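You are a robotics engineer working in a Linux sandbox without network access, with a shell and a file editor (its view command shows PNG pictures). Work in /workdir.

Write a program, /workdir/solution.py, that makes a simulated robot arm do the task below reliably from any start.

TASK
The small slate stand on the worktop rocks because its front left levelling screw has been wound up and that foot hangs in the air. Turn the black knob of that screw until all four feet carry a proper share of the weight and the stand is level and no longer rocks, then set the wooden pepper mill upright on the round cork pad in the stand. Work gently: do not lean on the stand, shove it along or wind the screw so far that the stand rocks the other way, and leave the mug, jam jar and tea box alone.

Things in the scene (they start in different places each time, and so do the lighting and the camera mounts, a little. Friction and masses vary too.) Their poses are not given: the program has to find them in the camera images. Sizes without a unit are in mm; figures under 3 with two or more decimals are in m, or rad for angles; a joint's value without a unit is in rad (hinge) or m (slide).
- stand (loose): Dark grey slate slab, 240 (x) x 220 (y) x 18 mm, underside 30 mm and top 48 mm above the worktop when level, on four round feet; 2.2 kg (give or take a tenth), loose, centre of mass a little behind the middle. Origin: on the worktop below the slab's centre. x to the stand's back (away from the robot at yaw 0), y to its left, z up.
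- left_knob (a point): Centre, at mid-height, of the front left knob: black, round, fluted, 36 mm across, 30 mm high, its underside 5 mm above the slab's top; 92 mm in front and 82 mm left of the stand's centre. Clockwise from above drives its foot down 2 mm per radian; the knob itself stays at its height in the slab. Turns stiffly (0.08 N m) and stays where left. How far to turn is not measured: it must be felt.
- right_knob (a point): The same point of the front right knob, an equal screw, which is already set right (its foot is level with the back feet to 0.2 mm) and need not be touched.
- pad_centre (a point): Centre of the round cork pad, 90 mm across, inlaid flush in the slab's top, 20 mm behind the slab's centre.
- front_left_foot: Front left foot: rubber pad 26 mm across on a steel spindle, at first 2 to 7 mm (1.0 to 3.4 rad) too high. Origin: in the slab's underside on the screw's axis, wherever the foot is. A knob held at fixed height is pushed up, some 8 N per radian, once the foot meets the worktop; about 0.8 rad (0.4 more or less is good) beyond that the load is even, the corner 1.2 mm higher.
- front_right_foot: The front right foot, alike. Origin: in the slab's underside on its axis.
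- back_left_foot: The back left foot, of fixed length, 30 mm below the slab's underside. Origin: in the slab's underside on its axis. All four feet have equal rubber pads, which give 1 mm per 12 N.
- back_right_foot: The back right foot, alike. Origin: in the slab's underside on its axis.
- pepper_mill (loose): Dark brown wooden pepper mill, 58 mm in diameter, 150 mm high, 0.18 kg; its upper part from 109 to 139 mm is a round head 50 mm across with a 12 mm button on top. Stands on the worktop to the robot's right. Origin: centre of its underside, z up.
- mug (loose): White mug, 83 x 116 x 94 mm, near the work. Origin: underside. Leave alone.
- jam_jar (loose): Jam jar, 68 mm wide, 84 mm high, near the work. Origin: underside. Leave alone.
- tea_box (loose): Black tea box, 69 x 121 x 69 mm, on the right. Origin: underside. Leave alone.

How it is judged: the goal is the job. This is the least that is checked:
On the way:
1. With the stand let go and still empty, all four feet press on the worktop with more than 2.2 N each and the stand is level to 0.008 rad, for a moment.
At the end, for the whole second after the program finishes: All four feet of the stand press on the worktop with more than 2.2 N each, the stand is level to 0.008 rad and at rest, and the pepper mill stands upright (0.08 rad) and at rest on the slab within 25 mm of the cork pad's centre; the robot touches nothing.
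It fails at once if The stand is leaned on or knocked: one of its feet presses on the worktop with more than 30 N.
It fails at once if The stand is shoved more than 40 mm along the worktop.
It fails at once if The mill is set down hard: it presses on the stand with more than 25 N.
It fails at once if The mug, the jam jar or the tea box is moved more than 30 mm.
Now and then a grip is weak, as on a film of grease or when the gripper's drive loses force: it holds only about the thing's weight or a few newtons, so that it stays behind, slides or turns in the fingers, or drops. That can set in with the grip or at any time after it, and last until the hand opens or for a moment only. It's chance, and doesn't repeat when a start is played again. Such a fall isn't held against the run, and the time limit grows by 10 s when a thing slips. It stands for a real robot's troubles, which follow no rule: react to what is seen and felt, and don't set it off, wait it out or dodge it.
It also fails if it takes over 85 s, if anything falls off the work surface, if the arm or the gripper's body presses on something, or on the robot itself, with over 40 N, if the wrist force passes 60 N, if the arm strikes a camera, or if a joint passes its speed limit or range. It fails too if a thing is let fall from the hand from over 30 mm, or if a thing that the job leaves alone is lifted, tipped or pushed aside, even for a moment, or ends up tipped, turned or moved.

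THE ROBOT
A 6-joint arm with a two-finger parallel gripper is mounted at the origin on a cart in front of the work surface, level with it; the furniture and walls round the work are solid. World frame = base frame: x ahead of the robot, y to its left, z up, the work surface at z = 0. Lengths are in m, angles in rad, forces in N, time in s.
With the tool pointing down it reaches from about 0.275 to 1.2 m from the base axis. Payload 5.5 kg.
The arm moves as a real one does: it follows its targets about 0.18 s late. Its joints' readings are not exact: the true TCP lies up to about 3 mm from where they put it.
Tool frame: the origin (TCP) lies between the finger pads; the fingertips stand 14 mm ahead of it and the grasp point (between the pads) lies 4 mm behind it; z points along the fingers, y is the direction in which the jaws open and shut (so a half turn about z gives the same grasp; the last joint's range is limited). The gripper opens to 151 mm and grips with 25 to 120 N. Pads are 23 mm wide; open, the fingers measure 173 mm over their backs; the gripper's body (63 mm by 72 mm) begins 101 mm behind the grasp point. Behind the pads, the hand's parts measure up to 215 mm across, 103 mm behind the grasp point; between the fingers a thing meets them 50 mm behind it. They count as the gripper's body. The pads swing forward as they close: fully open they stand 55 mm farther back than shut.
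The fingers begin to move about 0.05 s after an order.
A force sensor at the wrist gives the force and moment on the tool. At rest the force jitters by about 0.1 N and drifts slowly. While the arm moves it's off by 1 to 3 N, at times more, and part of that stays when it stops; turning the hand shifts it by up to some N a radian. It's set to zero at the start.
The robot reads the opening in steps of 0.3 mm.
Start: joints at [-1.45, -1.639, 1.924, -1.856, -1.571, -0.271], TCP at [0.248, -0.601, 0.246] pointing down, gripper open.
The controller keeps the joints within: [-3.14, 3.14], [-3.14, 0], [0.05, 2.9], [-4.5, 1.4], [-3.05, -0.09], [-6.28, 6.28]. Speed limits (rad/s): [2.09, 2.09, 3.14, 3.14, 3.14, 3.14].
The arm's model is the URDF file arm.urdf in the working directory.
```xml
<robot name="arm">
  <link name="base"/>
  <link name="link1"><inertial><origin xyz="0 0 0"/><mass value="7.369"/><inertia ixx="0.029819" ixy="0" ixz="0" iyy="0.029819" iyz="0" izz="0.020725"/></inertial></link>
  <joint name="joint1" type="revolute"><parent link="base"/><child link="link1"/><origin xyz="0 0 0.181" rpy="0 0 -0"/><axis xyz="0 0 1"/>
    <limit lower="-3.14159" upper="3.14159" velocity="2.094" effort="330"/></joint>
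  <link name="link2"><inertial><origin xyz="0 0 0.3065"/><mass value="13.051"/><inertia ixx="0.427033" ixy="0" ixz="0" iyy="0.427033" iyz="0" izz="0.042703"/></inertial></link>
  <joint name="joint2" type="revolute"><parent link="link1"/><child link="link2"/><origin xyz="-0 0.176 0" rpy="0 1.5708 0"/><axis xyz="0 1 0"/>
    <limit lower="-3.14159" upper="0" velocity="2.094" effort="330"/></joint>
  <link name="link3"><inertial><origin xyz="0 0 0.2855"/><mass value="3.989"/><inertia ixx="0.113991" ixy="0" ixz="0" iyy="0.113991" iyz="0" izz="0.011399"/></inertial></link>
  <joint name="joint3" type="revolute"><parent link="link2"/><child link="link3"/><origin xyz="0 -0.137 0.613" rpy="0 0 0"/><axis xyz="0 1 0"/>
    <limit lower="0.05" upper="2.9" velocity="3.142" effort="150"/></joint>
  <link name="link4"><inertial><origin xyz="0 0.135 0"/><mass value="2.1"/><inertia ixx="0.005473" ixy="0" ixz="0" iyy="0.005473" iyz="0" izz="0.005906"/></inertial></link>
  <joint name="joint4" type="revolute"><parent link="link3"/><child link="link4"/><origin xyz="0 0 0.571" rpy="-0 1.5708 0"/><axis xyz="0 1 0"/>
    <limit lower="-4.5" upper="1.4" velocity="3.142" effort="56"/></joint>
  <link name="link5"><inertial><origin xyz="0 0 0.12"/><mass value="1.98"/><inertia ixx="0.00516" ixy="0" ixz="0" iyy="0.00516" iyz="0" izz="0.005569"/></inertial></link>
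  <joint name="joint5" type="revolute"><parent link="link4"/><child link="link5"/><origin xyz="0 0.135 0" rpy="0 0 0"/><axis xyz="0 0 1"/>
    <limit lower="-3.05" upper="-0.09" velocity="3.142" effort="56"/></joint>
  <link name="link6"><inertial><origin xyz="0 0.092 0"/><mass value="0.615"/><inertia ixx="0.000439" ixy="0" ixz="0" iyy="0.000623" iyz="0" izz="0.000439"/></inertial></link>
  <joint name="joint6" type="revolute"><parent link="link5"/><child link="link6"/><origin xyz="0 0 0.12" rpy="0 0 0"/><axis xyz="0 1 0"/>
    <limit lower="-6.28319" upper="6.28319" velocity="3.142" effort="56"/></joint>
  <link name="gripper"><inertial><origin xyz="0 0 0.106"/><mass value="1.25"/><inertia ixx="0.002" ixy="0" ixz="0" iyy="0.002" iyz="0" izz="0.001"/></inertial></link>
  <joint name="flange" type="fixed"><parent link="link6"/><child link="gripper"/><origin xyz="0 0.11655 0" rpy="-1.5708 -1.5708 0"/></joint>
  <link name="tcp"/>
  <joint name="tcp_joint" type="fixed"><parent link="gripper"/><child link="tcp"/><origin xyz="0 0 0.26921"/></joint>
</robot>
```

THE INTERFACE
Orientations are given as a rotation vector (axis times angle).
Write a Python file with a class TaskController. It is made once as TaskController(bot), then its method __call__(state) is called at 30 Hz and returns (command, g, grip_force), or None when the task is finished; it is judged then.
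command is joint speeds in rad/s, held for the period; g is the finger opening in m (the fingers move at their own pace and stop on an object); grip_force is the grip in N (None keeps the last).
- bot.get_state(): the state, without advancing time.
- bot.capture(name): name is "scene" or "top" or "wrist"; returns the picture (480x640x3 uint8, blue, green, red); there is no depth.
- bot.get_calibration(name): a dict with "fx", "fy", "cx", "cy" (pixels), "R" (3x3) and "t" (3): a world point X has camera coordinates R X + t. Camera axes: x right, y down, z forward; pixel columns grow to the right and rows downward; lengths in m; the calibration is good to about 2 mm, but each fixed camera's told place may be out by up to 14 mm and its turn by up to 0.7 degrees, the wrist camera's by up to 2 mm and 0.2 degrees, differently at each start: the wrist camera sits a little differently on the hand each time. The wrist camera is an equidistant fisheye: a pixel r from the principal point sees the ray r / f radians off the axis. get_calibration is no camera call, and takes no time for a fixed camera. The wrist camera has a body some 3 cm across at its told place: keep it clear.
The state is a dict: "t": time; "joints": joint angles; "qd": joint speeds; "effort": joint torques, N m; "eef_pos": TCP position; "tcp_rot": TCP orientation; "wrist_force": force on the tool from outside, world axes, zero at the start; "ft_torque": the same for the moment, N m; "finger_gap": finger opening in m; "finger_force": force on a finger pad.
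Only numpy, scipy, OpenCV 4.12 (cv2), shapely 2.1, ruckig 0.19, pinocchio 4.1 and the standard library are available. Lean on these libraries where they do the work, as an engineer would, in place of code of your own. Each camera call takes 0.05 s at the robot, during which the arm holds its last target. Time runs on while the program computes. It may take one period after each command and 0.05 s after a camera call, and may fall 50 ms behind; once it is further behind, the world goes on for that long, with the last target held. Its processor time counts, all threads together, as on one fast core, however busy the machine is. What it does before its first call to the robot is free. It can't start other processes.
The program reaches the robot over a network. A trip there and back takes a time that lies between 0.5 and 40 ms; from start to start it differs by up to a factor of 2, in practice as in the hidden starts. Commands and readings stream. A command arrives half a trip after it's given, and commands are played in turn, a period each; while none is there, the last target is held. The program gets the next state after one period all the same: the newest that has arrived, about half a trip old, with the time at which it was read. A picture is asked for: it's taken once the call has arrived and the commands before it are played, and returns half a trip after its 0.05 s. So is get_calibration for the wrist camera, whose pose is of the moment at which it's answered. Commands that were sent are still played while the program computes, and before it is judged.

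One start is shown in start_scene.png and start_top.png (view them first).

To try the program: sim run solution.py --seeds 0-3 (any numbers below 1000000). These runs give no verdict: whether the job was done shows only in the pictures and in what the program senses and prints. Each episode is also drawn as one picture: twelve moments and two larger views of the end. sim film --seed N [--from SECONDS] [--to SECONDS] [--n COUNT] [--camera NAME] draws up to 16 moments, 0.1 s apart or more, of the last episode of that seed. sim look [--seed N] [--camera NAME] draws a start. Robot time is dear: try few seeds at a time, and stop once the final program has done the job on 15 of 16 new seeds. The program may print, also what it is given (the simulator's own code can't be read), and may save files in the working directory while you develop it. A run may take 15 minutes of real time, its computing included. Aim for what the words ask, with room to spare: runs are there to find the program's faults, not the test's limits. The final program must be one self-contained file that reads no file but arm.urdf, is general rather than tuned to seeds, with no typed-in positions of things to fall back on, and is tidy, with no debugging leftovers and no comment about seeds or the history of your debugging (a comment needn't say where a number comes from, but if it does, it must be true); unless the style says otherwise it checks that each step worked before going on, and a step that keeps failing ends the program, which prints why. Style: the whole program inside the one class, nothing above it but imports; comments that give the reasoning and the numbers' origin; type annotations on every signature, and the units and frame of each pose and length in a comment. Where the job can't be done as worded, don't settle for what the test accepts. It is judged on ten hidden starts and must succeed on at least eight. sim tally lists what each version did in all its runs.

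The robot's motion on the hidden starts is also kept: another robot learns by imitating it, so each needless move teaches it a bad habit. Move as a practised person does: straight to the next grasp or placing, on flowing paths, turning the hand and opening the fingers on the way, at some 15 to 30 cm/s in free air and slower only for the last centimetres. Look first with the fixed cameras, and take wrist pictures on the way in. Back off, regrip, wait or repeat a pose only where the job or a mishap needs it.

View /workdir/start_scene.png

View /workdir/start_top.png

```bash
cd /workdir; ls -la; cat arm.urdf | head -50; sim --help; which python python3; python3 --version; nproc
```

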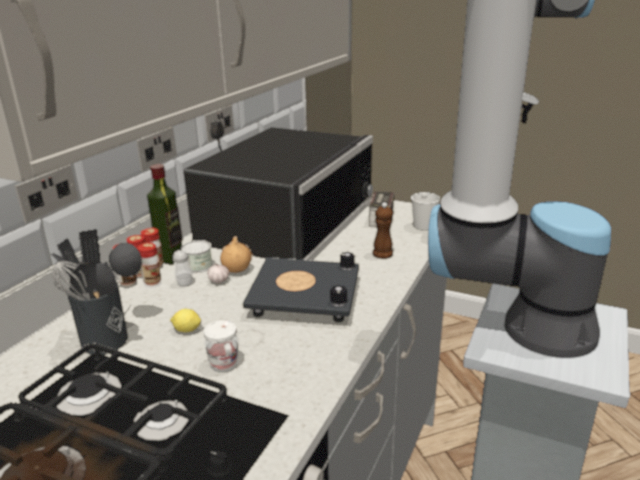

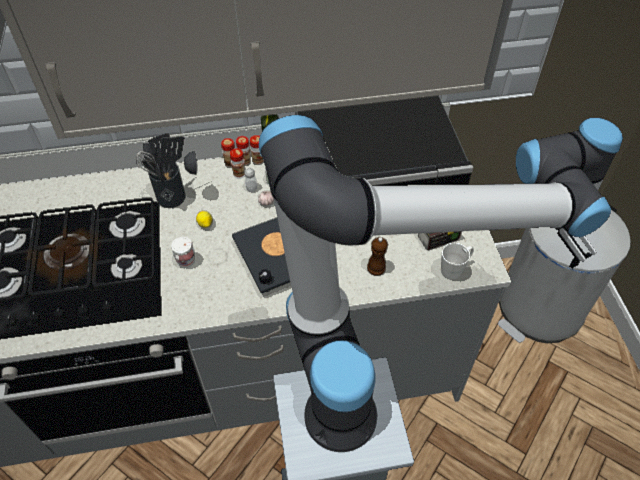

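```text
total 1020
drwxr-xr-x  3 agent agent   4096 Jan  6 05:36 .
drwxr-xr-x 23 root  root    4096 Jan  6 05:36 ..
-rw-r--r--  1 agent agent   2863 Jan  1  1970 arm.urdf
drwxr-xr-x  2 agent agent   4096 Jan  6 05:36 pics
-rw-r--r--  1 agent agent 453445 Jan  1  1970 start_scene.png
-rw-r--r--  1 agent agent 569679 Jan  1  1970 start_top.png
<robot name="arm">
  <link name="base"/>
  <link name="link1"><inertial><origin xyz="0 0 0"/><mass value="7.369"/><inertia ixx="0.029819" ixy="0" ixz="0" iyy="0.029819" iyz="0" izz="0.020725"/></inertial></link>
  <joint name="joint1" type="revolute"><parent link="base"/><child link="link1"/><origin xyz="0 0 0.181" rpy="0 0 -0"/><axis xyz="0 0 1"/>
    <limit lower="-3.14159" upper="3.14159" velocity="2.094" effort="330"/></joint>
  <link name="link2"><inertial><origin xyz="0 0 0.3065"/><mass value="13.051"/><inertia ixx="0.427033" ixy="0" ixz="0" iyy="0.427033" iyz="0" izz="0.042703"/></inertial></link>
  <joint name="joint2" type="revolute"><parent link="link1"/><child link="link2"/><origin xyz="-0 0.176 0" rpy="0 1.5708 0"/><axis xyz="0 1 0"/>
    <limit lower="-3.14159" upper="0" velocity="2.094" effort="330"/></joint>
  <link name="link3"><inertial><origin xyz="0 0 0.2855"/><mass value="3.989"/><inertia ixx="0.113991" ixy="0" ixz="0" iyy="0.113991" iyz="0" izz="0.011399"/></inertial></link>
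  <joint name="joint3" type="revolute"><parent link="link2"/><child link="link3"/><origin xyz="0 -0.137 0.613" rpy="0 0 0"/><axis xyz="0 1 0"/>
    <limit lower="0.05" upper="2.9" velocity="3.142" effort="150"/></joint>
  <link name="link4"><inertial><origin xyz="0 0.135 0"/><mass value="2.1"/><inertia ixx="0.005473" ixy="0" ixz="0" iyy="0.005473" iyz="0" izz="0.005906"/></inertial></link>
  <joint name="joint4" type="revolute"><parent link="link3"/><child link="link4"/><origin xyz="0 0 0.571" rpy="-0 1.5708 0"/><axis xyz="0 1 0"/>
    <limit lower="-4.5" upper="1.4" velocity="3.142" effort="56"/></joint>
  <link name="link5"><inertial><origin xyz="0 0 0.12"/><mass value="1.98"/><inertia ixx="0.00516" ixy="0" ixz="0" iyy="0.00516" iyz="0" izz="0.005569"/></inertial></link>
  <joint name="joint5" type="revolute"><parent link="link4"/><child link="link5"/><origin xyz="0 0.135 0" rpy="0 0 0"/><axis xyz="0 0 1"/>
    <limit lower="-3.05" upper="-0.09" velocity="3.142" effort="56"/></joint>
  <link name="link6"><inertial><origin xyz="0 0.092 0"/><mass value="0.615"/><inertia ixx="0.000439" ixy="0" ixz="0" iyy="0.000623" iyz="0" izz="0.000439"/></inertial></link>
  <joint name="joint6" type="revolute"><parent link="link5"/><child link="link6"/><origin xyz="0 0 0.12" rpy="0 0 0"/><axis xyz="0 1 0"/>
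    <limit lower="-6.28319" upper="6.28319" velocity="3.142" effort="56"/></joint>
  <link name="gripper"><inertial><origin xyz="0 0 0.106"/><mass value="1.25"/><inertia ixx="0.002" ixy="0" ixz="0" iyy="0.002" iyz="0" izz="0.001"/></inertial></link>
  <joint name="flange" type="fixed"><parent link="link6"/><child link="gripper"/><origin xyz="0 0.11655 0" rpy="-1.5708 -1.5708 0"/></joint>
  <link name="tcp"/>
  <joint name="tcp_joint" type="fixed"><parent link="gripper"/><child link="tcp"/><origin xyz="0 0 0.26921"/></joint>
</robot>usage: sim [-h] {run,look,film,tally} ...

positional arguments:
  {run,look,film,tally}

options:
  -h, --help            show this help message and exit
/bin/python
/bin/python3
Python 3.13.15
4
```

```bash
cd /workdir; for c in run look film tally; do sim $c --help; done; ls pics; for s in 1 2 3 4; do sim look --seed $s; done; ls pics
```

```text
usage: sim run [-h] [--seeds SEEDS] [--film] program

positional arguments:
  program

options:
  -h, --help     show this help message and exit
  --seeds SEEDS
  --film
usage: sim look [-h] [--seed SEED] [--camera CAMERA]

options:
  -h, --help       show this help message and exit
  --seed SEED
  --camera CAMERA
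usage: sim film [-h] [--seed SEED] [--from START] [--to STOP] [--n N]
                [--camera CAMERA]

options:
  -h, --help       show this help message and exit
  --seed SEED
  --from START
  --to STOP
  --n N
  --camera CAMERA
usage: sim tally [-h] [program]

positional arguments:
  program

options:
  -h, --help  show this help message and exit
picture: /workdir/pics/look_1.png
picture: /workdir/pics/look_2.png
picture: /workdir/pics/look_3.png
picture: /workdir/pics/look_4.png
look_1.png
look_2.png
look_3.png
look_4.png
```

View /workdir/pics/look_1.png

View /workdir/pics/look_2.png

View /workdir/pics/look_3.png

View /workdir/pics/look_4.png

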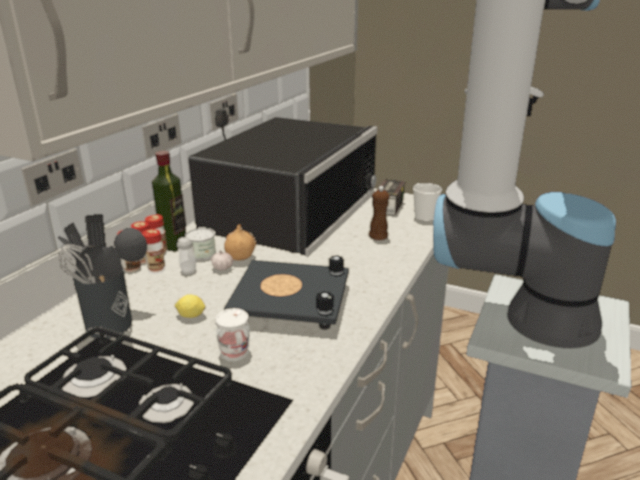

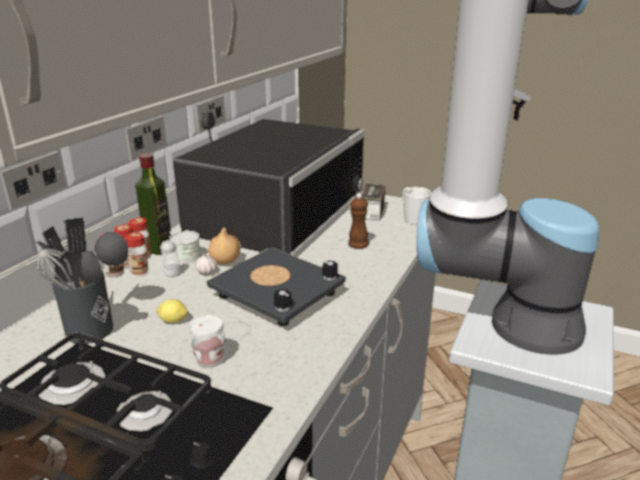

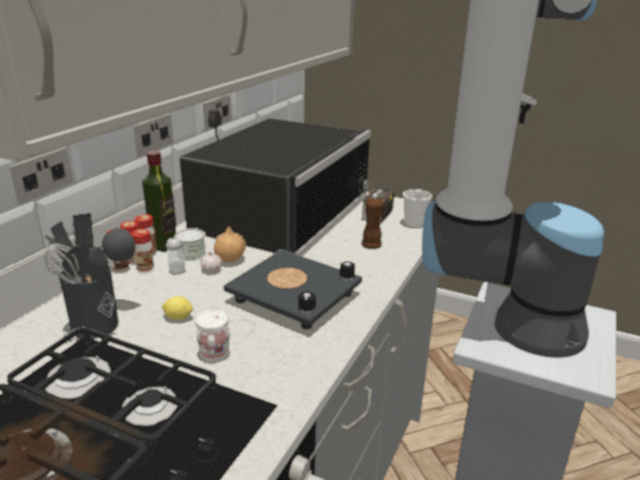

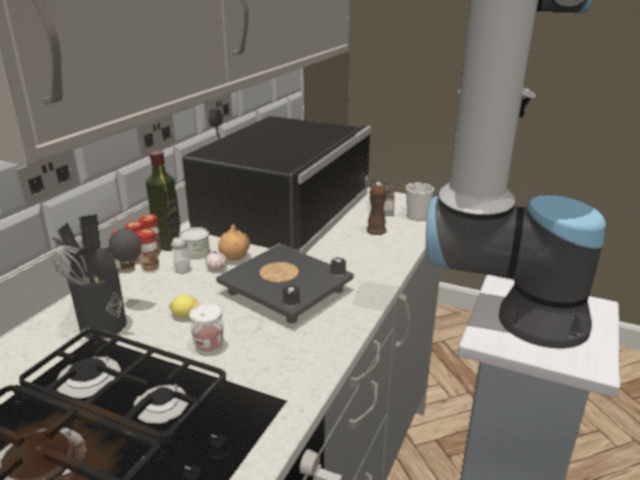

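```bash
cd /workdir; mkdir -p data; cat > probe0.py <<'E'
import numpy as np, cv2, pickle, time, os
class TaskController:
    def __init__(s, bot):
        s.bot=bot
    def __call__(s, st):
        d={'state':st}
        for n in ('scene','top','wrist'):
            d[n]=(s.bot.capture(n), s.bot.get_calibration(n))
        k=len([f for f in os.listdir('/workdir/data') if f.startswith('s')])
        pickle.dump(d,open(f'/workdir/data/s{k}.pkl','wb'))
        print(k, st)
        for n in ('scene','top','wrist'):
            c=d[n][1]; print(n,{a:np.round(b,3).tolist() for a,b in c.items() if not isinstance(b,str)}, -np.array(c['R']).T@c['t'])
        return None
E
sim run probe0.py --seeds 0-1; ls data
```

```text
seed 0: ran (1.47 s)
  peaks (forces smoothed over 0.04 s; joint_speed as a share of its limit): {'wrist_N': 0.05, 'joint_speed': 0.0}
  printed:
    1 {'t': 0.0, 'joints': array([-1.45000754, -1.63870393,  1.92421415, -1.85629723, -1.57079959,
           -0.27101925]), 'qd': array([ 0.00027194, -0.0003616 , -0.0007891 , -0.00047288, -0.00130954,
            0.00024005]), 'effort': array([ 4.77693365e-03, -3.99922576e+01, -4.72325278e+01, -4.54172958e+00,
            5.49429632e-04,  1.24653139e-03]), 'eef_pos': array([ 0.24819546, -0.60075664,  0.24600355]), 'tcp_rot': array([-2.61135686e+00,  1.74653622e+00,  1.34329414e-05]), 'wrist_force': array([0., 0., 0.]), 'ft_torque': array([-5.54048008e-05, -7.79563248e-04,  4.71565916e-04]), 'finger_force': 0.0, 'finger_gap': 0.150738}
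    scene {'fx': 568.738, 'fy': 568.738, 'cx': 321.098, 'cy': 242.237, 'R': [[-0.921, -0.39, -0.021], [-0.157, 0.419, -0.895], [0.357, -0.82, -0.446]], 't': [0.45, 0.156, 1.22]} [0.0023351 1.1107276 0.6941072]
    top {'fx': 632.653, 'fy': 632.653, 'cx': 324.365, 'cy': 238.757, 'R': [[-0.151, -0.989, 0.004], [-0.775, 0.116, -0.621], [0.613, -0.096, -0.784]], 't': [0.054, 0.475, 1.664]} [-0.64372227  0.15913751  1.59892906]
    wrist {'fx': 371.648, 'fy': 371.648, 'cx': 319.628, 'cy': 239.556, 'R': [[-0.924, -0.381, -0.0], [-0.36, 0.874, 0.326], [-0.124, 0.301, -0.945]], 't': [0.011, 0.55, 0.671]} [ 0.29223564 -0.67865558  0.45528775]
seed 1: ran (1.46 s)
  peaks (forces smoothed over 0.04 s; joint_speed as a share of its limit): {'wrist_N': 0.05, 'joint_speed': 0.0}
  printed:
    0 {'t': 0.0, 'joints': array([-1.44999853, -1.63869567,  1.92420158, -1.8563062 , -1.57079705,
           -0.27099541]), 'qd': array([-4.57488270e-04,  1.52599787e-04, -6.33525167e-04, -7.77775216e-05,
            7.20238747e-04,  1.16042590e-03]), 'effort': array([ 5.57079430e-03, -3.99970580e+01, -4.72307159e+01, -4.54118592e+00,
            4.59476684e-03,  3.19127287e-03]), 'eef_pos': array([ 0.24820316, -0.60076508,  0.24600785]), 'tcp_rot': array([ 2.61134512e+00, -1.74655639e+00,  3.20110677e-06]), 'wrist_force': array([0., 0., 0.]), 'ft_torque': array([0.00903558, 0.00602337, 0.00340471]), 'finger_force': 0.0, 'finger_gap': 0.150738}
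    scene {'fx': 568.738, 'fy': 568.738, 'cx': 321.098, 'cy': 242.237, 'R': [[-0.905, -0.426, -0.007], [-0.185, 0.408, -0.894], [0.383, -0.808, -0.448]], 't': [0.506, 0.159, 1.214]} [0.02196712 1.13144921 0.68911465]
    top {'fx': 632.653, 'fy': 632.653, 'cx': 324.365, 'cy': 238.757, 'R': [[-0.175, -0.984, -0.02], [-0.778, 0.15, -0.61], [0.603, -0.091, -0.792]], 't': [0.067, 0.436, 1.667]} [-0.65384025  0.15146679  1.58809335]
    wrist {'fx': 371.648, 'fy': 371.648, 'cx': 319.628, 'cy': 239.556, 'R': [[-0.924, -0.381, -0.0], [-0.36, 0.874, 0.326], [-0.124, 0.301, -0.945]], 't': [0.011, 0.55, 0.671]} [ 0.29223541 -0.67865571  0.45528813]
2 run
s0.pkl
s1.pkl
```

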